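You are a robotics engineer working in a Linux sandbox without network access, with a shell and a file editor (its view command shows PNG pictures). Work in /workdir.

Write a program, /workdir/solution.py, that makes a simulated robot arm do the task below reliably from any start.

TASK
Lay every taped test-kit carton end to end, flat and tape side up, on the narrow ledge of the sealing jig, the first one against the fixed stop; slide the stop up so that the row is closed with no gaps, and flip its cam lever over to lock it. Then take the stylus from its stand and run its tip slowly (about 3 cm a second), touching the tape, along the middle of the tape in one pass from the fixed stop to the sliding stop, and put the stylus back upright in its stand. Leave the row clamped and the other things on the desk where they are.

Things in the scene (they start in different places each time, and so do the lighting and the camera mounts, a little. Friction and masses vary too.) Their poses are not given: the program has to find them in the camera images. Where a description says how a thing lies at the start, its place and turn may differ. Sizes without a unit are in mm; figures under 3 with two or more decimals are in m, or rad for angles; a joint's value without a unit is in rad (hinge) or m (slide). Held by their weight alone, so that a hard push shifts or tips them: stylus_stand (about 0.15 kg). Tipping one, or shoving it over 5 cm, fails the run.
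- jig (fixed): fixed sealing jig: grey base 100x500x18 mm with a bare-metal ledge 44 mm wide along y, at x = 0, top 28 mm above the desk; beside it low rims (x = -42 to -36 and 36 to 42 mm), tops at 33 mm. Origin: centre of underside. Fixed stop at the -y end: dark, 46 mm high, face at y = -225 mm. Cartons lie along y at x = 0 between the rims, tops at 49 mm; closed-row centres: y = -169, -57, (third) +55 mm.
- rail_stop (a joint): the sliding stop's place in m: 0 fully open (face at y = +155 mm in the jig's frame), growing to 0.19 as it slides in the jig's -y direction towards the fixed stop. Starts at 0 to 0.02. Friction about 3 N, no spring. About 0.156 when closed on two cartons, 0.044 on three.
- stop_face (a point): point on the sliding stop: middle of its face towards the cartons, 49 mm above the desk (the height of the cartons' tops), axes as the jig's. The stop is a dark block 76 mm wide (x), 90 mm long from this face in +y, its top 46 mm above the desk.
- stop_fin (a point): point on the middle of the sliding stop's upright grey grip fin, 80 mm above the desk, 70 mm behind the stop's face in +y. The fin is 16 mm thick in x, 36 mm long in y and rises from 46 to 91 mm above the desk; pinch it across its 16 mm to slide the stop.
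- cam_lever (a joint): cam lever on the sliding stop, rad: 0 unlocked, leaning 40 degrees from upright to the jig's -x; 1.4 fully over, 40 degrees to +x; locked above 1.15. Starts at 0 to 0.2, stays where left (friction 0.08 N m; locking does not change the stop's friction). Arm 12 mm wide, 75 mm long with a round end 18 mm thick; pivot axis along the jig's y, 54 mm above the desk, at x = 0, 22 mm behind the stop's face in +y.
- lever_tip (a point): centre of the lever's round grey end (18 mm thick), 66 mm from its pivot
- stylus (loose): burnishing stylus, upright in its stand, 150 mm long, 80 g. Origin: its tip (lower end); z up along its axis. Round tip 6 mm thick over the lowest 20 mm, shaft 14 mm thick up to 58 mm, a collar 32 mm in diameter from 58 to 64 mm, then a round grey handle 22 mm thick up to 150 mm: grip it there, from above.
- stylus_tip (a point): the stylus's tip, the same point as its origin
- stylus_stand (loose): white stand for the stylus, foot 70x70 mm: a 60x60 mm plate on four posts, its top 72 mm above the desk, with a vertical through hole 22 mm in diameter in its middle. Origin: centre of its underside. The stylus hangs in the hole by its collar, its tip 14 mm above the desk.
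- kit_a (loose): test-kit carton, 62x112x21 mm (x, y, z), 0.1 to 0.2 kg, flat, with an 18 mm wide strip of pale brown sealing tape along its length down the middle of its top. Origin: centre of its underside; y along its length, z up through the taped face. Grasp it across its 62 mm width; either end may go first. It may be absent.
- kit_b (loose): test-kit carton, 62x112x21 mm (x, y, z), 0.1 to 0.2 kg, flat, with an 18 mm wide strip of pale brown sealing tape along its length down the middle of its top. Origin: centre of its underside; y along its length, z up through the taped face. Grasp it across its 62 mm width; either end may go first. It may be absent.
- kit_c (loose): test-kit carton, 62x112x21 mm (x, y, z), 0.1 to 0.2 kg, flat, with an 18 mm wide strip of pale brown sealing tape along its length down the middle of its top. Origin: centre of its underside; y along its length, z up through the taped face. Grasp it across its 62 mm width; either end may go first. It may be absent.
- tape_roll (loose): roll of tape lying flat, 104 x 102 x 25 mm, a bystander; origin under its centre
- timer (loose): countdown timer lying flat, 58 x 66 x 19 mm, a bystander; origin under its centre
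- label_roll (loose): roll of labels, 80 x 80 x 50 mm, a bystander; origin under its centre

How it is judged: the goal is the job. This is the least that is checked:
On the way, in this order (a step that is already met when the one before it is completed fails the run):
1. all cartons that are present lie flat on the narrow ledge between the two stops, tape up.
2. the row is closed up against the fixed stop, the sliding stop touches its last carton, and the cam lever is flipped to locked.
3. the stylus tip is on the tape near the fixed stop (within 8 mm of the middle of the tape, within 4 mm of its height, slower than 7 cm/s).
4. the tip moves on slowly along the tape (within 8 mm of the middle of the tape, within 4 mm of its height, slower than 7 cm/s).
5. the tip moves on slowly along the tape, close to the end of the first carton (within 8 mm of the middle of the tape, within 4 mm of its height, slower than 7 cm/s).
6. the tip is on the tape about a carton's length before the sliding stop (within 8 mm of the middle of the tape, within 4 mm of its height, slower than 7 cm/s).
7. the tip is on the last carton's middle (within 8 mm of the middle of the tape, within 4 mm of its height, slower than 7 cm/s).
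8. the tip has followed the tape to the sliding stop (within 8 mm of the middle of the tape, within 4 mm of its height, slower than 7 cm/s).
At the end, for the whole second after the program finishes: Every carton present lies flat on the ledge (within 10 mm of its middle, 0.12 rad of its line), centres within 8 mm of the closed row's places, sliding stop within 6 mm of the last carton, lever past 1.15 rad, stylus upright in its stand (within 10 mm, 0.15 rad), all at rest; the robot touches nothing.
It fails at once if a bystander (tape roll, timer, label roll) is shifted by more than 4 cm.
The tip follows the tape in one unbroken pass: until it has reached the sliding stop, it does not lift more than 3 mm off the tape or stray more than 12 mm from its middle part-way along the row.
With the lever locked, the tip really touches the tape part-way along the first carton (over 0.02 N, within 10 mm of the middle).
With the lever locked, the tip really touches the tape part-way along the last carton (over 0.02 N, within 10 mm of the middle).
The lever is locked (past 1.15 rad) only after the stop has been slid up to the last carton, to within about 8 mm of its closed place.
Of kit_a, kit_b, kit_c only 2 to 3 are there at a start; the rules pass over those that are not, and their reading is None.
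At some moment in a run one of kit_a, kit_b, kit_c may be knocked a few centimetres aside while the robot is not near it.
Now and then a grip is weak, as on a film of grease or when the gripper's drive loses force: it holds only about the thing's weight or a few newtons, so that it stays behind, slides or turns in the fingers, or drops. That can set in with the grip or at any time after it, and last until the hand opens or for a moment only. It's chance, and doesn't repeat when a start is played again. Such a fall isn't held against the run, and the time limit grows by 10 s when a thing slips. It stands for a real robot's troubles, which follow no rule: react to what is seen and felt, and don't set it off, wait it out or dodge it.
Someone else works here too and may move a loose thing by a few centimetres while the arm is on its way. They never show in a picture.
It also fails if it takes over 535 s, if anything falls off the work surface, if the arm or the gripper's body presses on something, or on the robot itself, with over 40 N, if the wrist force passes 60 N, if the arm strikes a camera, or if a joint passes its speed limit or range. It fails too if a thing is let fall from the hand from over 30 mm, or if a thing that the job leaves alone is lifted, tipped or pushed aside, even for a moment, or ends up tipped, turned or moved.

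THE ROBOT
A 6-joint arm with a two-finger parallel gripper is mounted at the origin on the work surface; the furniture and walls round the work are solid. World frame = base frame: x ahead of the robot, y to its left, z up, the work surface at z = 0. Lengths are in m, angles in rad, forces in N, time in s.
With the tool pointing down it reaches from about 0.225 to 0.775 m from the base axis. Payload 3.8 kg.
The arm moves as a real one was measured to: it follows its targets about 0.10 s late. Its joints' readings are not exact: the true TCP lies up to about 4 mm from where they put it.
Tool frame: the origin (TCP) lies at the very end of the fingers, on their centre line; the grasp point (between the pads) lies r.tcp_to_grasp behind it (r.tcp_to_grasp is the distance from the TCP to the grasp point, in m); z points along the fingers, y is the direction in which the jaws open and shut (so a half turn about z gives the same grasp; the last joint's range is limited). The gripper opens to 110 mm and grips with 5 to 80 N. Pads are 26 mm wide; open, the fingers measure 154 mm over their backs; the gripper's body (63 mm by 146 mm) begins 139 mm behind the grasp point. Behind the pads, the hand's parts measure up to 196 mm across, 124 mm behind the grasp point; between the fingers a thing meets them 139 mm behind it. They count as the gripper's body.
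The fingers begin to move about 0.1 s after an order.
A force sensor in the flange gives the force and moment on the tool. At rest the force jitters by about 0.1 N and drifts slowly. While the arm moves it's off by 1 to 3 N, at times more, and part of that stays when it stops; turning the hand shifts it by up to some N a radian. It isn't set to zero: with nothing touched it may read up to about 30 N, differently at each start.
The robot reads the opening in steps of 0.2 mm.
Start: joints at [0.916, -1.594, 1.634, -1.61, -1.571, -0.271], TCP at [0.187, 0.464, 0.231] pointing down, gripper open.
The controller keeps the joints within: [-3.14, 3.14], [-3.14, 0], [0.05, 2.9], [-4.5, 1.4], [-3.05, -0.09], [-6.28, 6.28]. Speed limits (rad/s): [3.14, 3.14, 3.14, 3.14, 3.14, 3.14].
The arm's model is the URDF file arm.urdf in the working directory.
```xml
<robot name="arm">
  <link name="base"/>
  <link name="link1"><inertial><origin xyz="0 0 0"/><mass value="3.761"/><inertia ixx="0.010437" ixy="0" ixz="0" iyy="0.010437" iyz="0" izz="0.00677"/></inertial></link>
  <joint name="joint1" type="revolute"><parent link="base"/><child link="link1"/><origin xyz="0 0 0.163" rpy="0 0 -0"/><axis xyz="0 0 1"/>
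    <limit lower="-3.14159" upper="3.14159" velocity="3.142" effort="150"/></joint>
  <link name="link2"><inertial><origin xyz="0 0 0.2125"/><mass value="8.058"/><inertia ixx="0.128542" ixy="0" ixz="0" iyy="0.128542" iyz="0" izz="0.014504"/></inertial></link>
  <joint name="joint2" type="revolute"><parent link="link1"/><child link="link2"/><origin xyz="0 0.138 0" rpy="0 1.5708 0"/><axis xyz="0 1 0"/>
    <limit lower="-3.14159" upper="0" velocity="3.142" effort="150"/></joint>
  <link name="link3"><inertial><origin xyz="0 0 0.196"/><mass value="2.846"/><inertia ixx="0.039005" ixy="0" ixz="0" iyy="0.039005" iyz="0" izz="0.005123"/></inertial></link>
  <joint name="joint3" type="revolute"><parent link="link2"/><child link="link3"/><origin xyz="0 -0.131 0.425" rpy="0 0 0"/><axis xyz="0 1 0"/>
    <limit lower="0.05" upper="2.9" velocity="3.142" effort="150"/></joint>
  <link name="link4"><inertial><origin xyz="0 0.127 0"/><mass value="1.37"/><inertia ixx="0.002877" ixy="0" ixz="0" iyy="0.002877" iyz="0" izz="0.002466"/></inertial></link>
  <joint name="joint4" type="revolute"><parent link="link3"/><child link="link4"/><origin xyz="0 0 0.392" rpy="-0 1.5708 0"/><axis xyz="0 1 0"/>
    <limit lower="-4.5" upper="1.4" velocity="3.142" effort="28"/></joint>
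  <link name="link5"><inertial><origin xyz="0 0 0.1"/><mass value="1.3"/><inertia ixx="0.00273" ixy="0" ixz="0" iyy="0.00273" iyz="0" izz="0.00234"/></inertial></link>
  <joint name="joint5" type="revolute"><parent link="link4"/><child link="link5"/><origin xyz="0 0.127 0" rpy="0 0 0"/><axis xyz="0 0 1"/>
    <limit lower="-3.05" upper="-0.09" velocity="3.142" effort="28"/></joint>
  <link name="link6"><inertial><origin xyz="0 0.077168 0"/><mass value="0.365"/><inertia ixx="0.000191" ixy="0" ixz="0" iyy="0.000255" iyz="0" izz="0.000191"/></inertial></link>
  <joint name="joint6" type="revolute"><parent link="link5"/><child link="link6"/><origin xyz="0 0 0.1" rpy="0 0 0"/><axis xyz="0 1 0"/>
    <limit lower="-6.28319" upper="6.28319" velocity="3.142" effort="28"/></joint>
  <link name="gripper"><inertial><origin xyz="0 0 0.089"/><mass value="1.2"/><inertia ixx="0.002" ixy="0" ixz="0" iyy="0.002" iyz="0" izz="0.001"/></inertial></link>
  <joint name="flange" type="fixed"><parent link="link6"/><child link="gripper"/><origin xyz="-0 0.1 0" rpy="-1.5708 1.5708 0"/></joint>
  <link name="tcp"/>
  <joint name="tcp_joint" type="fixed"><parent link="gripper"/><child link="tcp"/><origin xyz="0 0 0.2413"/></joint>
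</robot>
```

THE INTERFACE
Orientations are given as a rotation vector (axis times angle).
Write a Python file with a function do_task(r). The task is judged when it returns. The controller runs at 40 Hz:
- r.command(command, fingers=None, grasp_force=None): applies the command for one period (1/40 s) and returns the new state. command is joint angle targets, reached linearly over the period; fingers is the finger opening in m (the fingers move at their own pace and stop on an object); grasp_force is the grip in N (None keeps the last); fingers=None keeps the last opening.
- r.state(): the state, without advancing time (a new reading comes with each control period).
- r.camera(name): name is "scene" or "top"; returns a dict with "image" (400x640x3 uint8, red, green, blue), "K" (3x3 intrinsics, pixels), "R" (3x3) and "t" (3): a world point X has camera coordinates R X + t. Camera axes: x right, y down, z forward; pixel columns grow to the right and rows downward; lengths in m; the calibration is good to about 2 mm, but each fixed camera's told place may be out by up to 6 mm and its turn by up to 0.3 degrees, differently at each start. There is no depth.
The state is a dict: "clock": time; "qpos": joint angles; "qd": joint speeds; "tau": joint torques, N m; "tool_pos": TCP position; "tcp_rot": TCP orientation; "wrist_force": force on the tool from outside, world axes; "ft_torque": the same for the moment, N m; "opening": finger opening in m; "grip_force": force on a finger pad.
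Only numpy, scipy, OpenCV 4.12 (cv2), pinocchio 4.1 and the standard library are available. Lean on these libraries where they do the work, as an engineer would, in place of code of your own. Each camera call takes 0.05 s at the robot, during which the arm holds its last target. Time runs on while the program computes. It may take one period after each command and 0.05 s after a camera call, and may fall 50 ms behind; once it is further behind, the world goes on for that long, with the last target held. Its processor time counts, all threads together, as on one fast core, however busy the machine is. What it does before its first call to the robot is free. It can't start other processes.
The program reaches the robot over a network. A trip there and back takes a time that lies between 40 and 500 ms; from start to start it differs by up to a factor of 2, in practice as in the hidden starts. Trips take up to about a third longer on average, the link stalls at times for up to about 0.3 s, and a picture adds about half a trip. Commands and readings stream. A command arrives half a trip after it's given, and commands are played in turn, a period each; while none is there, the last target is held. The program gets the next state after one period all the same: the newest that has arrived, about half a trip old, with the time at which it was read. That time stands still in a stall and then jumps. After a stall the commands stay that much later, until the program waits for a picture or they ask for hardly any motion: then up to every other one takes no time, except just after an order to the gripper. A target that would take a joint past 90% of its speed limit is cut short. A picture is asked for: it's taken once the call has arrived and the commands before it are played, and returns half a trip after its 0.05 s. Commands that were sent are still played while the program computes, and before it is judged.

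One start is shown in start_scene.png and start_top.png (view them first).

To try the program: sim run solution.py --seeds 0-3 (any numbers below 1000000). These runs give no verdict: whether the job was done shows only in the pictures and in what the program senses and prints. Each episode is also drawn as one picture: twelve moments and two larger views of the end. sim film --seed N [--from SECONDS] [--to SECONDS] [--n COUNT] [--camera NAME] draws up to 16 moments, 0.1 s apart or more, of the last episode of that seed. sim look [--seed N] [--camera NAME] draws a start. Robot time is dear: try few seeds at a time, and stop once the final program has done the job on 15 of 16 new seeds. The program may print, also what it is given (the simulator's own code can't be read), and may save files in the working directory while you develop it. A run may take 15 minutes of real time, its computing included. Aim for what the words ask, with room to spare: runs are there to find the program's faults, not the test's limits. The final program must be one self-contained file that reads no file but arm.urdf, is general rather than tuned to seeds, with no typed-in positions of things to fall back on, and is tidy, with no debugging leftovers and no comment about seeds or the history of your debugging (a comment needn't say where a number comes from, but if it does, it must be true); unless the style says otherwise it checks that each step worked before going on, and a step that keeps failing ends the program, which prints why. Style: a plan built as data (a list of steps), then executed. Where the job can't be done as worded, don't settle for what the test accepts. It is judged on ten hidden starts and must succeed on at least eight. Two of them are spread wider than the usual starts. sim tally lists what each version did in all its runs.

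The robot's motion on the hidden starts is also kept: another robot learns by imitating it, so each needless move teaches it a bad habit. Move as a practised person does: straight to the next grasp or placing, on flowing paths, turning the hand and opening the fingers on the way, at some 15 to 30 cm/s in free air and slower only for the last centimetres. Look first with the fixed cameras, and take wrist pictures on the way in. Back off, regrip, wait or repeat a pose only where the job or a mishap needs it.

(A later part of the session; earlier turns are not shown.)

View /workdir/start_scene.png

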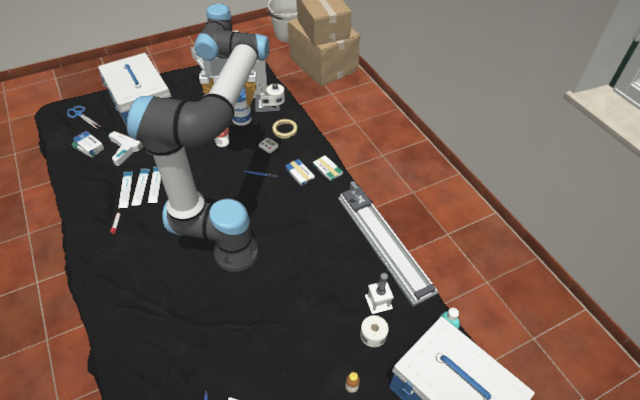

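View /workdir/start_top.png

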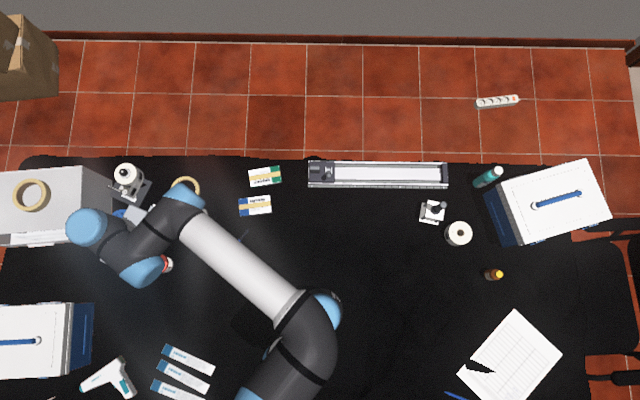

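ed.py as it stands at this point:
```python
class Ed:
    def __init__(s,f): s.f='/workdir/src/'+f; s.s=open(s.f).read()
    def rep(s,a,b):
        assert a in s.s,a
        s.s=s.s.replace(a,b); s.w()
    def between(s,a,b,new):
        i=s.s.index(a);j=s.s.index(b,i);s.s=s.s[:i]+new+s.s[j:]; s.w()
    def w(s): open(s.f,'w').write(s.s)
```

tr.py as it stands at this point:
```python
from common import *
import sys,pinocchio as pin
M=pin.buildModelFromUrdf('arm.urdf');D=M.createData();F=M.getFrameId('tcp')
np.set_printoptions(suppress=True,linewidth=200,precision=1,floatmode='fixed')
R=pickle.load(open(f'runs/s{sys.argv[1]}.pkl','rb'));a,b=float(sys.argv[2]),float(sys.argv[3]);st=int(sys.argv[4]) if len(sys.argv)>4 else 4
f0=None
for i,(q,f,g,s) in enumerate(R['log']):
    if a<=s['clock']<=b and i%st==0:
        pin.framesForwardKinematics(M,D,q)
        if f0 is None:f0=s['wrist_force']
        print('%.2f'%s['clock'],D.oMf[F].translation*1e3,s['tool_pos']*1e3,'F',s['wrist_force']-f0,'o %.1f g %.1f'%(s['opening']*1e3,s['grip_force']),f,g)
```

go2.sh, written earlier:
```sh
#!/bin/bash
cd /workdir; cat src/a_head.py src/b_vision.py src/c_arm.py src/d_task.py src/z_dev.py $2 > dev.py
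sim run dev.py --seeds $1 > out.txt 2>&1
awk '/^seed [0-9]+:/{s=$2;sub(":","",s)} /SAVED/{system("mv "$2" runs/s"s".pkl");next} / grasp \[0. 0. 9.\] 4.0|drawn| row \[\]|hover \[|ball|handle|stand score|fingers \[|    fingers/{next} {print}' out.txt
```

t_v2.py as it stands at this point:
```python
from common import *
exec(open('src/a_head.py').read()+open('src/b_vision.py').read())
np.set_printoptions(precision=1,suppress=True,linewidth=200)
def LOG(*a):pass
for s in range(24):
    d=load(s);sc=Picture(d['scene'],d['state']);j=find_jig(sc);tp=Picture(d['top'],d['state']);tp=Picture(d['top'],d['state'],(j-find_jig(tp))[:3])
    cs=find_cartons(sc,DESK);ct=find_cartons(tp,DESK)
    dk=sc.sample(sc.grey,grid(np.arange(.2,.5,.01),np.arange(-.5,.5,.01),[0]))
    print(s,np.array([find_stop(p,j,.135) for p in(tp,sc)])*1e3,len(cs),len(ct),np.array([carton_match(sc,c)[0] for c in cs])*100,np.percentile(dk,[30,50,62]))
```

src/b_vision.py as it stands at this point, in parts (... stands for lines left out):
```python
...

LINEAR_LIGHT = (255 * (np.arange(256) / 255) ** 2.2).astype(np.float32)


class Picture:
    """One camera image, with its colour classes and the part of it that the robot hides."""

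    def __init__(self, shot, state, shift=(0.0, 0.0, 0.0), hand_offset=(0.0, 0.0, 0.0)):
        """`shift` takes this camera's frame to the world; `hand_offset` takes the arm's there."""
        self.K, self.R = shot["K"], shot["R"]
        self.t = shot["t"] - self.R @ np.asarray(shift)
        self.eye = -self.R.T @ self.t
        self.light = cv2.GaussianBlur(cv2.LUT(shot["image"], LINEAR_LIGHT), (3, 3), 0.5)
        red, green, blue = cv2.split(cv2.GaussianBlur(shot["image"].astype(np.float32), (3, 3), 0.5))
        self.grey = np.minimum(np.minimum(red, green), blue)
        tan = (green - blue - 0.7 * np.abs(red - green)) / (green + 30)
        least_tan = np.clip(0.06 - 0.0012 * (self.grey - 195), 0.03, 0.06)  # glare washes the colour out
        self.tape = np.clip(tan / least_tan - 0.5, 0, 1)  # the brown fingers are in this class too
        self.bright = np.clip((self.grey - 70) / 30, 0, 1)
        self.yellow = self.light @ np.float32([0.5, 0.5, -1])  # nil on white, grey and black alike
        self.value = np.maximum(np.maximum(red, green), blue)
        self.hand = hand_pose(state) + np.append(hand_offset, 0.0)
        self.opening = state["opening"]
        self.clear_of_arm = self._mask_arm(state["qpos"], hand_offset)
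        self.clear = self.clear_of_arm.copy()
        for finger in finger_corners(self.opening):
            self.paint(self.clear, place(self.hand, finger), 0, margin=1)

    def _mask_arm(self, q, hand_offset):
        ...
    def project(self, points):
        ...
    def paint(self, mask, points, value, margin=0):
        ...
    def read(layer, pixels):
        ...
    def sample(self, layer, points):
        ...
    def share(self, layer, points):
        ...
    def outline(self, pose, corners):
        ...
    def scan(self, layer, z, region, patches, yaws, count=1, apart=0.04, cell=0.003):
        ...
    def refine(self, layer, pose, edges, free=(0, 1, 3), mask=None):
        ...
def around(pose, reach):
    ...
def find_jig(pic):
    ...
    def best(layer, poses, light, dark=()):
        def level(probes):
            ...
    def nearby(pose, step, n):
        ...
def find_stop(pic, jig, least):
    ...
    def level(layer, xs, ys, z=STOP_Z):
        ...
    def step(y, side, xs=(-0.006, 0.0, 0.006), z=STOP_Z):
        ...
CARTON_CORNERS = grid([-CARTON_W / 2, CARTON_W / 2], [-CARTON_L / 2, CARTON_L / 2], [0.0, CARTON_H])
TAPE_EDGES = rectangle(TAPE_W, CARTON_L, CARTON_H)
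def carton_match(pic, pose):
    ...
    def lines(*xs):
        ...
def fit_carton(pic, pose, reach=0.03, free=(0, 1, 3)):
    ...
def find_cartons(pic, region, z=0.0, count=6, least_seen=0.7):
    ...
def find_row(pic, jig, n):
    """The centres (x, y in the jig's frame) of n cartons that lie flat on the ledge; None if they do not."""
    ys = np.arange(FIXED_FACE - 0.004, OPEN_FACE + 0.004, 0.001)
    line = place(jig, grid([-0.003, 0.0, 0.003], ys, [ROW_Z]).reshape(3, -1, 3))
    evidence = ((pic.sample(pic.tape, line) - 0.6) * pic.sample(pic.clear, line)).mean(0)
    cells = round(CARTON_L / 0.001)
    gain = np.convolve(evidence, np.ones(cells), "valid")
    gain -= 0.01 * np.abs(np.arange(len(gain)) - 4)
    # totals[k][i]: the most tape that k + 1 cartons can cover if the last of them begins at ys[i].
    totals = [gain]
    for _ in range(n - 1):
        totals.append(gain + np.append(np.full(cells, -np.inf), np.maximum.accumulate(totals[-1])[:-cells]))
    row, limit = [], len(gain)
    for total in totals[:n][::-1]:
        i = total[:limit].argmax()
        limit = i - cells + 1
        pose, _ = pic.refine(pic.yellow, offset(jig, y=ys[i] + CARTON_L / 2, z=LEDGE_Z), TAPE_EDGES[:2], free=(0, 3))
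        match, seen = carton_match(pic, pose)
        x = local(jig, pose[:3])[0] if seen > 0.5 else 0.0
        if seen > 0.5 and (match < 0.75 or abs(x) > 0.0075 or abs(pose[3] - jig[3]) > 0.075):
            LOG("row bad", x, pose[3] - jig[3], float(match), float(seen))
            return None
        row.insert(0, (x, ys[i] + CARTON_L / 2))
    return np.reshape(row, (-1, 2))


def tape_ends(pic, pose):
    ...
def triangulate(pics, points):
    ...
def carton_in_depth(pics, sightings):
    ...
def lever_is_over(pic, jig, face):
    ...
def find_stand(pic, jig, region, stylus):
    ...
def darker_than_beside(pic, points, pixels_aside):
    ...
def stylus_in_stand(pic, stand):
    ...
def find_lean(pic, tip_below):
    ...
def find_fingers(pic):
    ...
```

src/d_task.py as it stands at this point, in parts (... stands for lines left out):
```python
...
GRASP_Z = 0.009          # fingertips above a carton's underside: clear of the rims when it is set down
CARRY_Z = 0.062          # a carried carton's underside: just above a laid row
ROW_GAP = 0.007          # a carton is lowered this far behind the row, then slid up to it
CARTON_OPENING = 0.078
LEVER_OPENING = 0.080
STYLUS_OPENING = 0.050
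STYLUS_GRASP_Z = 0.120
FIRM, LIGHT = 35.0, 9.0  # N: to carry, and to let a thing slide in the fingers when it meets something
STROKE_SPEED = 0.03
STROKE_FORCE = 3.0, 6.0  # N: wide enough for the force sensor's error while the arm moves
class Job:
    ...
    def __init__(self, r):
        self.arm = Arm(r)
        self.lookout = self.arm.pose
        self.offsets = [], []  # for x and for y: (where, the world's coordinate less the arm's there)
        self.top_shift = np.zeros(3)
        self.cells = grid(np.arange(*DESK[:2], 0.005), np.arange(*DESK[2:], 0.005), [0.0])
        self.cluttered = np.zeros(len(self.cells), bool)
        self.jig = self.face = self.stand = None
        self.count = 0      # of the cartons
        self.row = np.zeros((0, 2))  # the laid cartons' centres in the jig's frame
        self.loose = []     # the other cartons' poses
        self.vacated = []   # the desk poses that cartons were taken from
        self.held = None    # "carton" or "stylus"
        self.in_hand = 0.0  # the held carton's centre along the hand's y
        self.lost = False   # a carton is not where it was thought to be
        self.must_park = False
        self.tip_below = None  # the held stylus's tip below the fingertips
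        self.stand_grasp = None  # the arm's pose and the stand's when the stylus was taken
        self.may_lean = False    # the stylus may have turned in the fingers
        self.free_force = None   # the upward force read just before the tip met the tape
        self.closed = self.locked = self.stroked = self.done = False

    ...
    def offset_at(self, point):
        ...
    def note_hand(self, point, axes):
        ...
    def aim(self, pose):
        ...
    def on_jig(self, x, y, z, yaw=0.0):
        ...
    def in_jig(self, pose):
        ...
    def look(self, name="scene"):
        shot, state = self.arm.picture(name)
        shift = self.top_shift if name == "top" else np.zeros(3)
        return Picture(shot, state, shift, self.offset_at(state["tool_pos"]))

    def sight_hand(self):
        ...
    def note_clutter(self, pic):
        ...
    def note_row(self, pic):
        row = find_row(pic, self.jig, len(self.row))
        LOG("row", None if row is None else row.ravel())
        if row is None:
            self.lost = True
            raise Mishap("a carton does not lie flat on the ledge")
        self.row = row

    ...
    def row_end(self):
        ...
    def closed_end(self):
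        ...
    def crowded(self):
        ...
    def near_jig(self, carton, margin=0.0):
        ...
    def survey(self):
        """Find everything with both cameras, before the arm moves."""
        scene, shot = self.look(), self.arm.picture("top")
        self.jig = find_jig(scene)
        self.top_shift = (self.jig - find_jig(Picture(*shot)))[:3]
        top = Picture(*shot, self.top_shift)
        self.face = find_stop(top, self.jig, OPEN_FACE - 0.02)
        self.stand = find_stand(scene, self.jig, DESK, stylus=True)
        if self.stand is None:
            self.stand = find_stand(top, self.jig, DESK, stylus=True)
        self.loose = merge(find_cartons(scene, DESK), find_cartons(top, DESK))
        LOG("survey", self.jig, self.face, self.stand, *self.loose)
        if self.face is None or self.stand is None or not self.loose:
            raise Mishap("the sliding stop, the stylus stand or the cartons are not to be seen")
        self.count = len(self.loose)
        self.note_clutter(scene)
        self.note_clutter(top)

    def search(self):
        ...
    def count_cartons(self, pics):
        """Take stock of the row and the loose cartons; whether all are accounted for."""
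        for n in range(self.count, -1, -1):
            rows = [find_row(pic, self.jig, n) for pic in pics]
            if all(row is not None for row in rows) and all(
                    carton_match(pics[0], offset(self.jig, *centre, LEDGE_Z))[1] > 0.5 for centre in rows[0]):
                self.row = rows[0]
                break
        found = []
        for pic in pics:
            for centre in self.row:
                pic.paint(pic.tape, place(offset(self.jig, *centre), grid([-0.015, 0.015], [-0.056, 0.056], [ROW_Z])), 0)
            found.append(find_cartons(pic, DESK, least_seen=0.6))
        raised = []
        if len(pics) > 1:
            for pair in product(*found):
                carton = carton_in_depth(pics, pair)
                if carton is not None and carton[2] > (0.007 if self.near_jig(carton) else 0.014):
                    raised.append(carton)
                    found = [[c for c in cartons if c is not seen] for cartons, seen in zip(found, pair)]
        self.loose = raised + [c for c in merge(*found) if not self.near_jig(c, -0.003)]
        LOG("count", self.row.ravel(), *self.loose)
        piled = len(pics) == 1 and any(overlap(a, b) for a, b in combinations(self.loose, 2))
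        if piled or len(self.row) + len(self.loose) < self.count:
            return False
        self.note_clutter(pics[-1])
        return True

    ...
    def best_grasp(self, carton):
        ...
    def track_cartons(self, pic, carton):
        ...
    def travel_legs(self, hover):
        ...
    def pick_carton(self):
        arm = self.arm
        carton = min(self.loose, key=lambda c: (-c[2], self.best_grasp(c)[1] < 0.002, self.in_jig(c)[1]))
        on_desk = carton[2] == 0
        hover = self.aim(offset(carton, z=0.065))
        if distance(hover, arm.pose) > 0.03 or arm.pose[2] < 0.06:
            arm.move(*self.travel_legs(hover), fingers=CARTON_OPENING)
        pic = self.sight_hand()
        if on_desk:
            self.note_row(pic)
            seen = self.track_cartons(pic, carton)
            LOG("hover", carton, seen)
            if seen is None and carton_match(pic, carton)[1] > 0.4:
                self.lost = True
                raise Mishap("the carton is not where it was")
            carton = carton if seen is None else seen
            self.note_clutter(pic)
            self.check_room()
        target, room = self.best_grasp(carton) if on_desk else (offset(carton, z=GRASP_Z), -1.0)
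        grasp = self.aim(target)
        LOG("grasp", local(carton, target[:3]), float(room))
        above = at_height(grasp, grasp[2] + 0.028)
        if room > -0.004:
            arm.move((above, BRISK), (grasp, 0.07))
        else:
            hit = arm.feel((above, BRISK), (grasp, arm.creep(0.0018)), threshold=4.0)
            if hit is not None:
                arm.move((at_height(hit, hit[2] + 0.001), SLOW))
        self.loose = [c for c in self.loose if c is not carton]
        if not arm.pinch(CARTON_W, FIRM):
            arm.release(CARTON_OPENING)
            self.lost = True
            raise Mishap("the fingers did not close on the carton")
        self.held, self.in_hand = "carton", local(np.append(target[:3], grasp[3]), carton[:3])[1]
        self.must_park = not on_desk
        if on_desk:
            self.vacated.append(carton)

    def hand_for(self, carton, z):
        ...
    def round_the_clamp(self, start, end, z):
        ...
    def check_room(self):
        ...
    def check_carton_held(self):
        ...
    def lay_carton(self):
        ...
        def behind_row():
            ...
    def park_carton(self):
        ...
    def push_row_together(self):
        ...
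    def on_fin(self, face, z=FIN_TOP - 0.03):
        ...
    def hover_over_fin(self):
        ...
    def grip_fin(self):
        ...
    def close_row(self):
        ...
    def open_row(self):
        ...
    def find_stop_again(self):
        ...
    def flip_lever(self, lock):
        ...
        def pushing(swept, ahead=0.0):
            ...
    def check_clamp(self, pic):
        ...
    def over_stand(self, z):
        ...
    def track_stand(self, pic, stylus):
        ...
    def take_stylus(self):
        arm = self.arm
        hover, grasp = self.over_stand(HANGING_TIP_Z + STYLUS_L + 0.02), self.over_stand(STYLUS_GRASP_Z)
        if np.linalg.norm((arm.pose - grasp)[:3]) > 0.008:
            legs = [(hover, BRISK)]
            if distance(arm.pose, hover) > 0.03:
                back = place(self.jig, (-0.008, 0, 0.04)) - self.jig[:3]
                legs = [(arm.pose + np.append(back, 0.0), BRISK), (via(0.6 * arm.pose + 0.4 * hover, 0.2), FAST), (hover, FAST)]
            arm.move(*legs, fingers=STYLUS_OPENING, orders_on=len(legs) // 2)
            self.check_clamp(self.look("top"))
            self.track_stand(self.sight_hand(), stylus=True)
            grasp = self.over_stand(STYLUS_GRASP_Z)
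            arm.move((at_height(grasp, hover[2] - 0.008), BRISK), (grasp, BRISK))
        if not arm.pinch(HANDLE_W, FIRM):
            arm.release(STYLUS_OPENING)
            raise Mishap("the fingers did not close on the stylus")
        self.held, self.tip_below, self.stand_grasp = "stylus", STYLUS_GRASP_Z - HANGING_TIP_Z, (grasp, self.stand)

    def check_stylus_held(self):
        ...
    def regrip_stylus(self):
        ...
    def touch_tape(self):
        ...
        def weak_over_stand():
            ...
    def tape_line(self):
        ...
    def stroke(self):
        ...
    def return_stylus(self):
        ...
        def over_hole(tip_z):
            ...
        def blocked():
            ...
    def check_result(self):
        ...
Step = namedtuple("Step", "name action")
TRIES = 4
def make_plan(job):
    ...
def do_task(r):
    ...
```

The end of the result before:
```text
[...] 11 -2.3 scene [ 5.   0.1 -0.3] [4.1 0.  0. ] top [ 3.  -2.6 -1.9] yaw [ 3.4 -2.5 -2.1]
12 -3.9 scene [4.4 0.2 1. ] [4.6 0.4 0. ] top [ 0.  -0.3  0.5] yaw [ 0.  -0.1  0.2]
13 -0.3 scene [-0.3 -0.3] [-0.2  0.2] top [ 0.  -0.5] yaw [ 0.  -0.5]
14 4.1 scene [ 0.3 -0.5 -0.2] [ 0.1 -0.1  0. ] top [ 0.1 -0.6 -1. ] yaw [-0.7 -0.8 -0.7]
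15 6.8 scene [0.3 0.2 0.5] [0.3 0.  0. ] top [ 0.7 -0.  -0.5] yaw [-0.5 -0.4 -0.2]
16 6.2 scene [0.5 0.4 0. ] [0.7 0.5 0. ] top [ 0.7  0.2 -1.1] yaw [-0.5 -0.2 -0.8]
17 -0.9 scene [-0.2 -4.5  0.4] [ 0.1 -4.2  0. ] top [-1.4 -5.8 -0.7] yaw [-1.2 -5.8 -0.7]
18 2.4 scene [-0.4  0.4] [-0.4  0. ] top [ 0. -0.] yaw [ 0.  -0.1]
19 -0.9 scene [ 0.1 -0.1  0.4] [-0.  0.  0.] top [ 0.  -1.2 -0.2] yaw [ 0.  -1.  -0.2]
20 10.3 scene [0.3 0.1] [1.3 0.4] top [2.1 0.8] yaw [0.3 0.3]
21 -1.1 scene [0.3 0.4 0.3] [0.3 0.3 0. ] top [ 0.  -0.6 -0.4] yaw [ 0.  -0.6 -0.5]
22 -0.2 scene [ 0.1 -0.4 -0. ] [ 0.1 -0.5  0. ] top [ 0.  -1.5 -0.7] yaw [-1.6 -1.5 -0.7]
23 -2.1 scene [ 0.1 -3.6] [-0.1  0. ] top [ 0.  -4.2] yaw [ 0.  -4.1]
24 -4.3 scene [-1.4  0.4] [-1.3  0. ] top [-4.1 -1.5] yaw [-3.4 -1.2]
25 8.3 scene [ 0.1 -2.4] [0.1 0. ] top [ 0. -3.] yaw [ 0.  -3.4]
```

```bash
cd /workdir; python3 - <<'E'
from ed import Ed
e=Ed('b_vision.py')
e.between('''    def __init__(self, shot, state, shift''','''        self.eye =''','''    def __init__(self, shot, state, world=np.zeros(4), hand_offset=(0.0, 0.0, 0.0)):
        """`world` is the world's pose in the frame this camera reports; `hand_offset` takes the arm's to the world."""
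        self.K, self.R = shot["K"], shot["R"] @ pin.rpy.rpyToMatrix(0.0, 0.0, world[3])
        self.t = shot["t"] + shot["R"] @ world[:3]
''')
e.rep('''    """The centres (x, y in the jig's frame) of n cartons that lie flat on the ledge; None if they do not."""
''','''    """The centres (x, y in the jig's frame) of n cartons that lie flat on the ledge; None if they do not.

    The x of a carton that is mostly hidden is NaN.
    """
''')
e.rep("if seen > 0.5 else 0.0\n        if seen","if seen > 0.5 else np.nan\n        if seen")
e=Ed('d_task.py')
e.rep("        self.top_shift = np.zeros(3)\n","        self.frames = {\"scene\": np.zeros(4)}  # the world's pose in the frame that each camera reports\n")
e.rep('''        shift = self.top_shift if name == "top" else np.zeros(3)
        return Picture(shot, state, shift, self''','''        return Picture(shot, state, self.frames[name], self''')
e.rep('''        self.top_shift = (self.jig - find_jig(Picture(*shot)))[:3]
        top = Picture(*shot, self.top_shift)
''','''        self.frames["top"] = offset(find_jig(Picture(*shot)), *local(self.jig, np.zeros(3)), -self.jig[3])
        top = Picture(*shot, self.frames["top"])
''')
e.rep("        self.row = row\n","        self.row = np.where(np.isnan(row), self.row, row)\n")
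e.rep('''            if all(row is not None for row in rows) and all(
                    carton_match(pics[0], offset(self.jig, *centre, LEDGE_Z))[1] > 0.5 for centre in rows[0]):
''','''            if all(row is not None for row in rows) and not np.isnan(rows[0]).any():
''')
e.rep('''            self.track_stand(self.sight_hand(), stylus=True)
''','''            pic = self.sight_hand()
            self.note_row(pic)
            self.track_stand(pic, stylus=True)
''')
E
cat > mk.py <<'E'
import re
s=''.join(open('src/'+f).read() for f in('a_head.py','b_vision.py','c_arm.py','d_task.py'))
s=re.sub(r'(?m)^ *LOG\(.*\n','',s)
open('solution.py','w').write(s)
E
python3 mk.py; awk 'length>120{print FILENAME": "FNR": "length}' solution.py; python3 -m pyflakes solution.py; ./go2.sh 26-31
```

```text
solution.py: 801: 121
solution.py: 834: 122
solution.py: 1106: 128
solution.py: 1139: 127
solution.py: 1161: 124
solution.py: 1192: 121
solution.py: 1197: 128
seed 26: ran (61.03 s, 0.62 s of it while the program computed)
  peaks (forces smoothed over 0.04 s; joint_speed as a share of its limit): {'wrist_N': 22.67, 'joint_speed': 0.37}
  printed:
       0.5 survey [ 469.3 -184.7    0.    34.2] 142.0 [ 350.5 -322.     0.  1379.9] [ 363.6  334.1    0.  2194.1] [ 403.6  221.4    0.  1251.8]
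       9.4 held [ 474.7 -346.5   62.    34.2] [-1.6 -3.3  0.   0. ] [1000.   551.3] False
      15.4 row [   0.2 -168. ]
      21.3 held [ 470.9 -233.6   62.    34.2] [ 0.4 -2.7  0.   0. ] [999.4 635. ] False
      21.3 row [   0.2 -167. ]
      25.8 row [   0.2 -168.     0.4  -56. ]
      32.5 stop [ 472.6 -120.9   61.    34.2] [ 473.1 -120.8   61.    34.2] [ 472.7 -125.1   61.    34.2] False
      36.5 lever [ 548.  -166.5   96.5   34.2] [ 550.6 -166.3  101.8   34.2] [ 556.6 -166.2  102.3   34.2]
      38.6 row [   nan -169.    -0.2  -57. ]
      38.6 clamp -1.0 -1.0 True
      39.3 row [   0.5 -169.     nan  -57. ]
      39.3 stand [ 350.5 -322.     0.  1379.9] [ 350.8 -321.9    0.  1383.5]
      45.1 touch [  483.7  -406.    155.  -1536.6] [  483.8  -406.1   154.5 -1536.6] [  483.7  -406.    153.  -1536.6] False
      52.6 stroked -0.1 False [1.8 2.3 2.8 3.2 3.7]
      54.0 stand [ 350.8 -321.9    0.  1383.5] [ 350.4 -322.     0.  1378.5]
      54.0 lean -20.0
      58.2 stand [ 350.4 -322.     0.  1378.5] [ 350.8 -321.8    0.  1384.4]
      58.9 row [   nan -169.    -0.2  -57. ]
      58.9 clamp -1.0 -1.0 True
    The row is clamped and burnished, and the stylus is back in its stand.
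seed 27: ran (65.88 s, 0.62 s of it while the program computed)
  peaks (forces smoothed over 0.04 s; joint_speed as a share of its limit): {'wrist_N': 18.86, 'joint_speed': 0.5}; upsets: ['kit_a was moved 32 mm at 3.0 s']
  printed:
       0.7 survey [ 482.9 -153.     0.    19.6] 143.0 [ 349.5 -422.6    0.    90.5] [ 397.3  201.6    0.  1000.5] [ 397.2  377.6    0.  2978.9]
       9.9 held [  486.   -314.9    62.  -3122. ] [-2.8 -2.   0.   0. ] [1000.   588.2] False
      16.3 row [   0.1 -167. ]
      22.7 held [  483.7  -200.9    62.  -3122. ] [ 0.  -2.9  0.   0. ] [1000.   623.9] False
      22.7 row [   0.1 -167. ]
      27.6 row [   0.2 -168.     1.2  -56. ]
      35.0 stop [ 479.1  -85.5   61.  3161.2] [ 479.5  -86.7   61.  3161.2] [ 479.3  -92.    61.  3161.2] False
      39.0 lever [ 554.  -132.1   96.5 3161.2] [ 556.7 -132.   101.9 3161.2] [ 563.5 -131.9  102.3 3161.2]
      41.3 row [  -0.9 -171.     0.   -59. ]
      41.3 clamp -3.0 -1.0 True
      42.2 row [  nan -173.   nan  -61.]
      42.2 stand [ 349.5 -422.6    0.    90.5] [ 349.6 -422.5    0.    88.6]
      48.8 touch [ 484.7 -372.4  155.  4731.9] [ 484.7 -372.4  154.7 4731.9] [ 484.7 -372.4  153.2 4731.9] False
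      56.2 stroked -0.1 False [2.2 2.5 3.  3.5 3.8]
      58.1 stand [ 349.6 -422.5    0.    88.6] [ 349.5 -422.6    0.    95.2]
      58.1 lean 10.0
      62.5 stand [ 349.5 -422.6    0.    95.2] [ 349.7 -422.5    0.    88. ]
      63.4 row [  -1. -171.    0.  -59.]
      63.4 clamp -3.0 -1.0 True
    The row is clamped and burnished, and the stylus is back in its stand.
seed 28: ran (59.26 s, 0.66 s of it while the program computed)
  peaks (forces smoothed over 0.04 s; joint_speed as a share of its limit): {'wrist_N': 21.58, 'joint_speed': 0.58}; upsets: ['kit_c knocked at 33.1 s']
  printed:
       0.5 survey [ 476.7 -148.7    0.   -76.3] 135.0 [ 328.3 -289.7    0.   280.7] [427.5 194.5   0.  427.9] [ 393.7  382.5    0.  1014.1]
       9.1 held [ 464.2 -310.2   62.  3065.3] [-3.3 -2.   0.   0. ] [997.5 611.9] False
      15.1 row [  -0.1 -167. ]
      20.9 held [ 472.9 -196.5   62.  3065.3] [ 1.1 -2.6  0.   0. ] [999.1 705.4] False
      20.9 row [  -0. -167.]
      25.5 row [  -0.1 -167.     0.   -55. ]
      31.5 stop [ 486.5  -82.8   61.  3065.3] [ 486.8  -83.3   61.  3065.3] [ 486.1  -88.4   61.  3065.3] False
      35.0 lever [ 556.4 -136.4   96.5 3065.3] [ 559.  -136.5  101.7 3065.3] [ 566.  -137.1  102.3 3065.3]
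      37.1 row [   nan -169.    -0.6  -57. ]
      37.1 clamp -2.0 -1.0 True
      37.7 row [  -0. -168.   nan  -56.]
      37.7 stand [ 328.3 -289.7    0.   280.7] [ 328.5 -289.5    0.   276.6]
      43.4 touch [ 466.1 -368.1  155.  4636.1] [ 466.1 -368.1  154.5 4636.1] [ 466.1 -368.1  153.1 4636.1] False
      50.8 stroked -0.1 False [2.1 2.3 2.8 3.5 3.8]
      52.4 stand [ 328.5 -289.5    0.   276.6] [ 328.5 -289.9    0.   282.3]
      52.4 lean 0.0
      56.5 stand [ 328.5 -289.9    0.   282.3] [ 328.5 -289.4    0.   275. ]
      57.1 row [   nan -170.    -0.6  -58. ]
      57.1 clamp -2.0 -1.0 True
    The row is clamped and burnished, and the stylus is back in its stand.
seed 29: ran (81.77 s, 0.61 s of it while the program computed)
  peaks (forces smoothed over 0.04 s; joint_speed as a share of its limit): {'wrist_N': 23.48, 'joint_speed': 0.24}; upsets: ['kit_b knocked at 25.1 s']
  printed:
       0.6 survey [ 477.2 -180.4    0.   -38.6] 151.0 [ 290.5 -355.5    0.  1498.3] [ 382.2  377.8    0.  1014.6] [ 438.4  273.7    0.  1283.3] [ 418.   173.8    0.  1350.4]
       9.9 held [ 470.9 -342.2   62.   -38.6] [0.7 2.2 0.  0. ] [1000.   606.6] False
      15.9 row [   0.5 -168. ]
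      21.8 held [ 475.3 -229.3   62.   -38.6] [0.4 0.6 0.  0. ] [999.7 661.9] False
      21.8 row [   0.5 -168. ]
      27.7 row [   0.5 -168.     0.3  -56. ]
      33.5 held [ 479.5 -117.4   62.   -38.6] [-0.2 -1.   0.   0. ] [1000.   687.5] False
      33.5 row [   0.5 -167.     0.3  -55. ]
      38.0 row [   0.5 -168.     0.3  -56.     1.7   56. ]
      43.4 stop [474.7   7.2  61.  -38.6] [474.1   4.6  60.8 -38.6] [474.4  -0.5  61.  -38.6] False
      47.2 lever [546.4 -43.8  96.5 -38.6] [548.1 -43.8 101.8 -38.6] [554.7 -44.1 102.3 -38.6]
      49.7 row [  -0.  -170.     0.   -58.     1.2   54. ]
      49.7 clamp 108.0 111.0 True
      50.5 row [   0.6 -169.     nan  -57.     nan   55. ]
      50.5 stand [ 290.5 -355.5    0.  1498.3] [ 290.2 -355.6    0.  1491.9]
      53.6 touch [  460.3  -392.1   155.  -1609.4] None [  282.4  -349.5   149.9 -1609.4] True
    53.6 s, set the tip on the tape: the grip on the stylus has gone weak
      60.9 touch [  460.3  -392.1   155.  -1609.4] [  460.3  -392.1   155.3 -1609.4] [  460.3  -392.1   154.7 -1609.4] False
      72.1 stroked -0.2 False [1.7 2.3 2.8 3.6 4.4]
      74.2 stand [ 290.2 -355.6    0.  1491.9] [ 290.1 -355.9    0.  1492.8]
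      74.2 lean 0.0
      78.5 stand [ 290.1 -355.9    0.  1492.8] [ 290.3 -355.8    0.  1489.8]
      79.4 row [   0.  -170.     0.   -58.     1.2   54. ]
      79.4 clamp 108.0 111.0 True
    The row is clamped and burnished, and the stylus is back in its stand.
seed 30: ran (60.67 s, 0.62 s of it while the program computed)
  peaks (forces smoothed over 0.04 s; joint_speed as a share of its limit): {'wrist_N': 19.79, 'joint_speed': 0.58}
  printed:
       0.5 survey [ 476.8 -177.4    0.    12. ] 147.0 [ 321.1 -360.6    0.  1324.8] [ 311.4  379.2    0.  2117.1] [436.1 299.7   0.  247.4]
       9.5 held [  478.7  -339.3    62.  -3129.6] [-3.2  0.7  0.   0. ] [1000.   555.8] False
      15.7 row [   0.1 -170. ]
      21.6 held [  477.3  -228.3    62.  -3129.6] [ 0.2 -0.3  0.   0. ] [999.7 639.5] False
      21.6 row [   0.2 -170. ]
      26.2 row [   0.2 -170.     0.4  -58. ]
      32.8 stop [ 469.8 -108.3   61.  3153.6] [ 470.  -112.4   60.9 3153.6] [ 470.1 -117.5   61.  3153.6] False
      36.2 lever [ 544.5 -155.3   96.5 3153.6] [ 546.4 -155.2  101.8 3153.6] [ 553.  -155.2  102.3 3153.6]
      38.4 row [  -0.8 -172.    -0.4  -60. ]
      38.4 clamp -5.0 -1.0 True
      39.0 row [   0.5 -172.     nan  -60. ]
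      39.0 stand [ 321.1 -360.6    0.  1324.8] [ 321.1 -360.4    0.  1329.7]
      44.7 touch [ 475.  -392.8  155.  4724.4] [ 475.1 -392.8  154.7 4724.4] [ 475.  -392.8  153.2 4724.4] False
      52.1 stroked -0.2 False [1.3 2.  2.7 3.2 3.5]
      53.8 stand [ 321.1 -360.4    0.  1329.7] [ 320.9 -360.8    0.  1329.3]
      53.8 lean -10.0
      57.9 stand [ 320.9 -360.8    0.  1329.3] [ 321.  -360.7    0.  1324.1]
      58.5 row [  -0.8 -172.    -0.4  -60. ]
      58.5 clamp -5.0 -1.0 True
    The row is clamped and burnished, and the stylus is back in its stand.
seed 31: ran (87.01 s, 0.71 s of it while the program computed)
  peaks (forces smoothed over 0.04 s; joint_speed as a share of its limit): {'wrist_N': 23.06, 'joint_speed': 0.38}; upsets: ['kit_a was moved 18 mm at 2.9 s', 'kit_c knocked at 39.2 s']
  printed:
       0.5 survey [ 481.1 -201.     0.    -1.6] 142.0 [ 325.5 -341.1    0.  1374.9] [ 336.2  373.7    0.  2105.2] [ 442.7  365.4    0.  2408.3] [ 393.2  177.3    0.  1526.5]
       9.3 held [ 480.8 -362.9   62.    -1.6] [-0.8 -4.3  0.   0. ] [999.  626.7] False
      15.5 row [   0.2 -167. ]
      21.5 held [ 481.  -249.    62.    -1.7] [ 0.6 -4.2  0.   0. ] [1000.   652.9] False
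      21.5 row [   0.2 -167. ]
      27.3 row [   0.2 -167.     0.1  -55. ]
      32.9 held [ 481.1 -137.    62.    -1.6] [-0.1  0.2  0.   0. ] [998.  667.8] False
      32.9 row [   0.2 -167.     0.1  -55. ]
      37.1 row [   0.2 -167.     0.2  -55.     0.4   57. ]
      41.3 stop [482.8 -21.5  61.   -1.6] [483.2 -22.   61.   -1.6] [482.8 -27.1  61.   -1.6] False
      44.7 lever [556.6 -69.7  96.5  -1.6] [559.  -69.6 101.7  -1.6] [565.6 -69.7 102.3  -1.6]
      47.0 row [  -0.9 -168.     3.8  -56.    -0.6   56. ]
      47.0 clamp 110.0 111.0 True
      47.6 row [   0.2 -168.     nan  -56.     nan   56. ]
      47.6 stand [ 325.5 -341.1    0.  1374.9] [ 326.  -340.8    0.  1384.7]
      52.5 touch [  483.6  -418.2   155.  -1572.4] [  483.9  -418.5   158.  -1572.4] [  483.6  -418.2   155.7 -1572.4] False
      63.6 stroked -1.8 False [-2.7 -1.7  1.5  2.7  3. ]
    63.6 s, stroke the tape: the tip did not keep touching the tape
      67.1 touch [  483.6  -418.2   158.  -1572.4] [  483.6  -418.2   158.9 -1572.4] [  483.6  -418.2   157.2 -1572.4] False
      78.2 stroked -0.3 False [1.6 2.  2.7 3.2 3.7]
      80.1 stand [ 326.  -340.8    0.  1384.7] [ 325.9 -340.9    0.  1378.4]
      80.1 lean 10.0
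      84.3 stand [ 325.9 -340.9    0.  1378.4] [ 326.  -340.9    0.  1385.7]
      84.9 row [  -1.2 -167.     3.7  -55.    -0.6   57. ]
      84.9 clamp 112.0 111.0 True
    The row is clamped and burnished, and the stylus is back in its stand.
6 run
```

```bash
cd /workdir; python3 tr.py 31 48.6 56 4; python3 tr.py 31 56 68 16
```

```text
48.62 [ 328.3 -340.9  161.4] [ 327.8 -343.1  184.0] F [0.0 0.0 0.0] o 50.0 g 0.0 None None
48.72 [ 328.3 -340.8  148.6] [ 327.9 -343.0  183.5] F [-0.5 -0.6 -0.3] o 50.0 g 0.0 None None
48.82 [ 328.3 -340.8  136.2] [ 328.0 -342.6  180.8] F [-0.6 -0.6  0.7] o 50.0 g 0.0 None None
48.90 [ 328.3 -340.8  126.5] [ 328.2 -342.0  175.5] F [-0.8 -0.8 -0.8] o 50.0 g 0.0 None None
49.01 [ 328.3 -340.7  121.5] [ 328.3 -341.3  165.9] F [-0.8 -0.4 -0.5] o 50.0 g 0.0 None None
49.12 [ 328.3 -340.8  120.1] [ 328.4 -340.9  152.8] F [-0.3 -0.4  0.3] o 50.0 g 0.0 None None
49.22 [ 328.3 -340.8  120.0] [ 328.3 -340.8  140.3] F [-1.1 -0.6 -1.0] o 50.0 g 0.0 0.0 35.0
49.32 [ 328.3 -340.8  120.0] [ 328.3 -340.7  129.7] F [-0.9 -1.1 -1.2] o 50.0 g 0.0 0.0 35.0
49.40 [ 328.3 -340.8  120.0] [ 328.2 -340.6  123.9] F [-1.1 -0.4 -0.9] o 50.0 g 0.0 0.0 35.0
49.52 [ 328.3 -340.8  120.0] [ 328.2 -340.7  120.6] F [-0.8 -0.6 -0.7] o 50.0 g 0.0 0.0 35.0
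49.62 [ 328.3 -340.8  120.0] [ 328.3 -340.7  120.0] F [-1.0 -0.8 -0.5] o 50.0 g 0.0 0.0 35.0
49.72 [ 328.3 -340.8  120.0] [ 328.3 -340.7  120.0] F [-0.9 -0.8 -0.9] o 30.1 g 0.0 0.0 35.0
49.82 [ 328.3 -340.8  120.0] [ 328.3 -340.8  120.0] F [-0.9 -0.8 -0.1] o 19.3 g 35.0 0.0 35.0
49.91 [ 328.3 -340.8  120.0] [ 328.3 -340.8  120.0] F [-0.8 -0.8 -0.5] o 19.3 g 35.0 None None
50.02 [ 328.3 -340.7  120.7] [ 328.3 -340.8  120.0] F [-0.9 -0.8 -0.2] o 19.3 g 35.0 None None
50.12 [ 328.3 -340.8  124.7] [ 328.3 -340.8  120.0] F [-0.8 -0.5 -0.3] o 19.3 g 35.0 None None
50.20 [ 328.3 -340.8  134.8] [ 328.3 -340.8  120.0] F [-1.0 -0.6 -0.7] o 19.3 g 35.0 None None
50.32 [ 328.3 -340.8  149.9] [ 328.3 -340.8  120.0] F [-0.8 -1.0 -1.0] o 19.3 g 35.0 None None
50.42 [ 328.3 -340.8  166.7] [ 328.2 -340.7  120.5] F [-0.4 -0.3 -1.4] o 19.3 g 35.0 None None
50.52 [ 328.3 -340.8  183.7] [ 328.2 -340.5  123.7] F [-0.4 -0.1 -3.2] o 19.3 g 35.0 None None
50.62 [ 328.9 -341.0  200.3] [ 328.2 -340.5  132.3] F [-0.7 -1.0 -2.1] o 19.3 g 35.0 None None
50.72 [ 332.8 -343.0  214.2] [ 328.2 -340.6  146.2] F [-1.5 -1.2 -2.8] o 19.3 g 35.0 None None
50.82 [ 344.5 -348.8  222.0] [ 328.3 -340.8  162.6] F [-1.0 -0.8 -3.0] o 19.3 g 35.0 None None
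50.92 [ 364.0 -358.5  223.3] [ 328.3 -340.8  179.5] F [-0.7 -0.9 -1.1] o 19.3 g 35.0 None None
51.02 [ 386.3 -369.7  220.7] [ 328.9 -341.1  196.2] F [-2.0  0.2 -1.3] o 19.3 g 35.0 None None
51.12 [ 408.3 -380.7  214.3] [ 332.1 -342.8  210.7] F [-2.2  0.9 -0.6] o 19.3 g 35.0 None None
51.22 [ 429.6 -391.2  204.5] [ 342.0 -347.8  220.1] F [-2.4  0.4 -2.0] o 19.3 g 35.0 None None
51.32 [ 450.1 -401.5  193.3] [ 359.4 -356.5  223.2] F [-2.1  0.3 -0.3] o 19.3 g 35.0 None None
51.42 [ 468.0 -410.4  182.9] [ 380.8 -367.2  221.6] F [-1.0 -1.3 -0.4] o 19.3 g 35.0 None None
51.52 [ 479.1 -415.9  175.0] [ 402.9 -378.2  216.0] F [-1.7 -0.1 -1.1] o 19.3 g 35.0 None 12.0
51.62 [ 483.0 -417.9  169.6] [ 424.3 -388.8  207.0] F [-1.7 -0.9 -1.0] o 19.3 g 35.0 None 12.0
51.72 [ 483.6 -418.2  165.4] [ 445.0 -399.1  196.2] F [-1.9 -1.2 -0.2] o 20.5 g 6.4 None 12.0
51.82 [ 483.6 -418.2  161.6] [ 463.3 -408.1  185.5] F [-0.7 -0.4 -1.6] o 19.7 g 11.6 None 12.0
51.91 [ 483.6 -418.2  158.8] [ 475.2 -414.0  177.3] F [ 1.7 -1.0 -3.1] o 19.7 g 12.0 None 12.0
52.00 [ 483.6 -418.2  157.4] [ 481.2 -416.9  171.4] F [-0.3 -1.1 -1.5] o 19.7 g 12.0 None 12.0
52.11 [ 483.6 -418.2  156.9] [ 483.2 -417.9  166.5] F [ 0.1 -0.8 -1.3] o 19.7 g 12.0 None 12.0
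52.22 [ 483.6 -418.2  156.6] [ 483.5 -418.1  162.4] F [-1.1 -0.6 -1.2] o 19.7 g 12.0 None 12.0
52.32 [ 483.6 -418.2  156.2] [ 483.9 -418.5  160.2] F [-0.6 -0.4 13.2] o 19.7 g 12.0 None 12.0
52.42 [ 483.6 -418.2  155.9] [ 483.7 -418.3  158.3] F [-0.9 -0.8  6.2] o 19.9 g 12.0 None 12.0
52.51 [ 483.6 -418.2  156.6] [ 483.9 -418.5  157.9] F [-0.4 -0.2  8.8] o 19.9 g 12.0 None 35.0
52.62 [ 483.6 -418.2  157.4] [ 484.0 -418.6  157.8] F [-0.2 -0.5 10.7] o 19.9 g 12.0 None 35.0
52.72 [ 483.6 -418.1  157.5] [ 484.0 -418.7  157.6] F [-0.3 -0.5 12.4] o 19.9 g 12.0 None 35.0
52.82 [ 483.6 -416.6  157.5] [ 484.1 -418.8  157.5] F [-0.4  0.1 13.6] o 19.9 g 12.0 None 35.0
52.91 [ 483.6 -413.7  157.5] [ 484.1 -418.7  157.6] F [-0.4 -1.0 10.4] o 18.3 g 35.0 None 35.0
53.02 [ 483.6 -410.7  157.5] [ 483.9 -418.6  158.1] F [-0.7 -1.1  5.4] o 18.3 g 35.0 None 35.0
53.09 [ 483.6 -407.7  157.5] [ 483.8 -418.5  158.2] F [-0.5 -1.2  5.0] o 18.3 g 35.0 None 35.0
53.09 [ 483.6 -404.7  157.5] [ 483.8 -418.5  158.2] F [-0.5 -1.2  5.0] o 18.3 g 35.0 None 35.0
53.27 [ 483.6 -401.7  157.4] [ 483.8 -416.3  158.2] F [-0.7 -3.2  4.4] o 18.3 g 35.0 None 35.0
53.42 [ 483.6 -398.7  157.4] [ 483.7 -414.0  158.2] F [ 0.1 -3.9  3.3] o 18.3 g 35.2 None 35.0
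53.51 [ 483.7 -395.7  157.3] [ 483.7 -413.7  158.2] F [ 0.0 -4.9  3.7] o 18.3 g 35.2 None 35.0
53.62 [ 483.7 -392.7  157.3] [ 483.7 -411.6  158.2] F [-0.5 -5.5  3.4] o 18.3 g 35.3 None 35.0
53.72 [ 483.7 -389.7  157.3] [ 483.7 -408.7  158.2] F [-0.9 -5.6  2.8] o 18.3 g 35.3 None 35.0
53.81 [ 483.7 -386.7  157.2] [ 483.7 -405.9  158.2] F [-1.2 -5.5  3.0] o 18.3 g 35.3 None 35.0
53.92 [ 483.7 -383.7  157.2] [ 483.7 -402.7  158.2] F [-0.3 -5.1  2.9] o 18.3 g 35.3 None 35.0
54.02 [ 483.7 -380.7  157.1] [ 483.7 -399.7  158.2] F [-0.6 -5.3  3.6] o 18.3 g 35.3 None 35.0
54.11 [ 483.7 -377.7  157.1] [ 483.8 -397.0  158.1] F [-1.2 -5.7  4.0] o 18.3 g 35.3 None 35.0
54.22 [ 483.7 -374.7  157.0] [ 483.8 -393.8  158.1] F [-0.1 -6.4  3.6] o 18.3 g 35.3 None 35.0
54.32 [ 483.7 -371.7  157.0] [ 483.8 -390.8  158.1] F [-1.1 -6.2  3.9] o 18.3 g 35.4 None 35.0
54.42 [ 483.7 -368.7  157.0] [ 483.8 -387.8  158.1] F [-0.9 -6.6  4.4] o 18.3 g 35.4 None 35.0
54.51 [ 483.8 -365.7  156.9] [ 483.8 -385.1  158.1] F [-0.5 -5.7  4.1] o 18.3 g 35.4 None 35.0
54.60 [ 483.9 -362.7  156.9] [ 483.8 -382.4  158.0] F [-0.6 -6.9  3.6] o 18.3 g 35.5 None 35.0
54.71 [ 484.0 -359.7  156.9] [ 483.8 -379.2  158.0] F [-0.6 -6.8  4.3] o 18.3 g 35.5 None 35.0
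54.82 [ 484.1 -356.7  156.8] [ 483.8 -376.0  158.0] F [-0.8 -7.5  4.0] o 18.3 g 35.5 None 35.0
54.92 [ 484.2 -353.7  156.8] [ 483.9 -373.0  158.0] F [-0.9 -7.0  4.5] o 18.3 g 35.6 None 35.0
55.01 [ 484.2 -350.7  156.8] [ 483.9 -370.3  157.9] F [-0.5 -7.2  4.9] o 18.3 g 35.6 None 35.0
55.11 [ 484.3 -347.7  156.7] [ 484.0 -367.3  157.9] F [-0.1 -6.7  4.8] o 18.3 g 35.6 None 35.0
55.22 [ 484.4 -344.7  156.7] [ 484.1 -364.1  157.9] F [-1.0 -7.3  4.5] o 18.3 g 35.7 None 35.0
55.30 [ 484.5 -341.7  156.7] [ 484.1 -361.6  157.9] F [-1.5 -7.3  5.2] o 18.3 g 35.7 None 35.0
55.42 [ 484.6 -338.7  156.6] [ 484.2 -358.1  157.9] F [-0.9 -7.4  5.4] o 18.3 g 35.7 None 35.0
55.50 [ 484.7 -335.7  156.6] [ 484.3 -355.6  157.8] F [-0.6 -7.9  5.1] o 18.3 g 35.8 None 35.0
55.62 [ 484.7 -332.7  156.6] [ 484.4 -352.2  157.8] F [-1.3 -8.0  5.3] o 18.5 g 35.8 None 35.0
55.72 [ 484.8 -329.7  156.6] [ 484.5 -349.2  157.8] F [-0.7 -8.2  5.0] o 18.5 g 35.8 None 35.0
55.82 [ 484.9 -326.7  156.5] [ 484.6 -346.2  157.8] F [-0.5 -7.5  4.7] o 18.5 g 35.8 None 35.0
55.92 [ 485.0 -323.7  156.5] [ 484.7 -343.2  157.8] F [-0.6 -7.7  5.3] o 18.5 g 35.9 None 35.0
56.22 [ 485.2 -314.7  156.4] [ 484.9 -334.3  157.7] F [0.0 0.0 0.0] o 18.5 g 36.0 None 35.0
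56.62 [ 485.6 -302.7  156.3] [ 485.3 -322.4  157.6] F [0.3 0.7 0.4] o 18.5 g 36.1 None 35.0
57.01 [ 485.9 -290.7  156.3] [ 485.6 -310.7  157.6] F [ 1.2 -0.2  0.2] o 18.5 g 36.2 None 35.0
57.42 [ 486.3 -278.7  156.2] [ 486.0 -298.4  157.5] F [-0.1 -1.0  1.0] o 18.5 g 36.3 None 35.0
57.81 [ 486.6 -266.7  156.1] [ 486.4 -286.8  157.4] F [-0.0 -1.0  1.0] o 18.7 g 36.5 None 35.0
58.22 [ 486.7 -254.7  156.0] [ 486.7 -274.6  157.4] F [-0.1 -0.6  1.6] o 18.7 g 36.6 None 35.0
58.62 [ 486.3 -242.7  156.0] [ 487.1 -262.6  157.3] F [ 0.2 -1.2  2.4] o 18.7 g 36.1 None 35.0
59.02 [ 485.9 -230.7  155.9] [ 486.9 -250.7  157.3] F [ 0.8 -0.8  1.9] o 18.9 g 36.3 None 35.0
59.42 [ 485.5 -218.7  155.9] [ 486.5 -238.7  157.2] F [ 0.6 -1.6  2.2] o 18.9 g 36.3 None 35.0
59.82 [ 485.0 -206.7  155.9] [ 486.1 -226.7  157.2] F [ 0.5 -1.3  2.2] o 18.9 g 36.7 None 35.0
60.22 [ 484.6 -194.8  155.9] [ 485.7 -214.7  157.2] F [ 0.3 -1.4  1.7] o 18.9 g 36.8 None 35.0
60.60 [ 484.2 -182.8  155.8] [ 485.3 -203.2  157.1] F [ 0.2 -1.4  1.9] o 18.9 g 36.8 None 35.0
61.02 [ 483.8 -170.8  155.8] [ 484.9 -190.7  157.1] F [ 0.5 -1.3  2.5] o 19.1 g 37.0 None 35.0
61.42 [ 483.3 -158.8  155.8] [ 484.5 -178.7  157.1] F [-0.1 -1.4  1.9] o 19.1 g 37.0 None 35.0
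61.82 [ 482.9 -146.8  155.7] [ 484.1 -166.7  157.0] F [ 0.7 -1.1  2.1] o 19.1 g 37.0 None 35.0
62.22 [ 482.9 -134.8  155.7] [ 483.7 -154.7  157.0] F [ 0.4 -1.9  2.7] o 19.1 g 37.1 None 35.0
62.61 [ 482.9 -122.8  155.7] [ 483.4 -143.0  157.0] F [ 0.9 -2.2  2.7] o 19.1 g 37.1 None 35.0
63.01 [ 482.9 -110.8  155.7] [ 483.4 -131.0  156.9] F [-0.1 -1.3  2.6] o 19.3 g 37.1 None 35.0
63.42 [482.8 -98.8 155.7] [ 483.4 -118.8  156.9] F [ 0.7 -1.8  2.8] o 19.3 g 37.2 None 35.0
63.82 [482.8 -96.5 156.9] [ 483.4 -106.7  156.9] F [ 0.1 -2.1  2.0] o 19.3 g 37.2 None None
64.20 [482.8 -98.0 205.7] [483.5 -98.4 156.9] F [ 0.4 -0.7  2.8] o 19.1 g 37.2 None None
64.62 [ 483.0 -170.9  223.9] [482.8 -96.6 185.8] F [ 1.0  8.2 -7.1] o 18.3 g 35.0 None None
65.02 [ 483.3 -273.9  213.7] [ 483.2 -139.4  224.3] F [ 0.4  9.4 -7.0] o 18.3 g 35.0 None None
65.42 [ 483.5 -374.5  188.8] [ 483.4 -242.1  219.4] F [ 0.9  8.3 -5.8] o 18.3 g 35.0 None None
65.82 [ 483.6 -418.1  168.9] [ 483.6 -343.3  196.6] F [ 0.2  7.8 -5.0] o 18.3 g 35.0 None 12.0
66.22 [ 483.6 -418.2  159.9] [ 483.4 -415.6  173.8] F [ 0.0  6.5 -6.4] o 19.9 g 12.0 None 12.0
66.62 [ 483.6 -418.2  158.6] [ 483.5 -418.1  160.8] F [ 0.2  7.9 -6.2] o 19.9 g 12.0 None 12.0
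67.02 [ 483.6 -418.2  157.4] [ 483.6 -418.2  159.0] F [ 0.3  7.9 -5.2] o 19.9 g 12.0 None 12.0
67.42 [ 483.6 -416.6  158.4] [ 483.8 -418.4  158.3] F [-0.4  8.4  0.1] o 19.9 g 12.0 None 35.0
67.82 [ 483.6 -404.7  158.4] [ 483.7 -418.2  158.7] F [-0.0  6.8 -3.5] o 18.3 g 35.0 None 35.0
```

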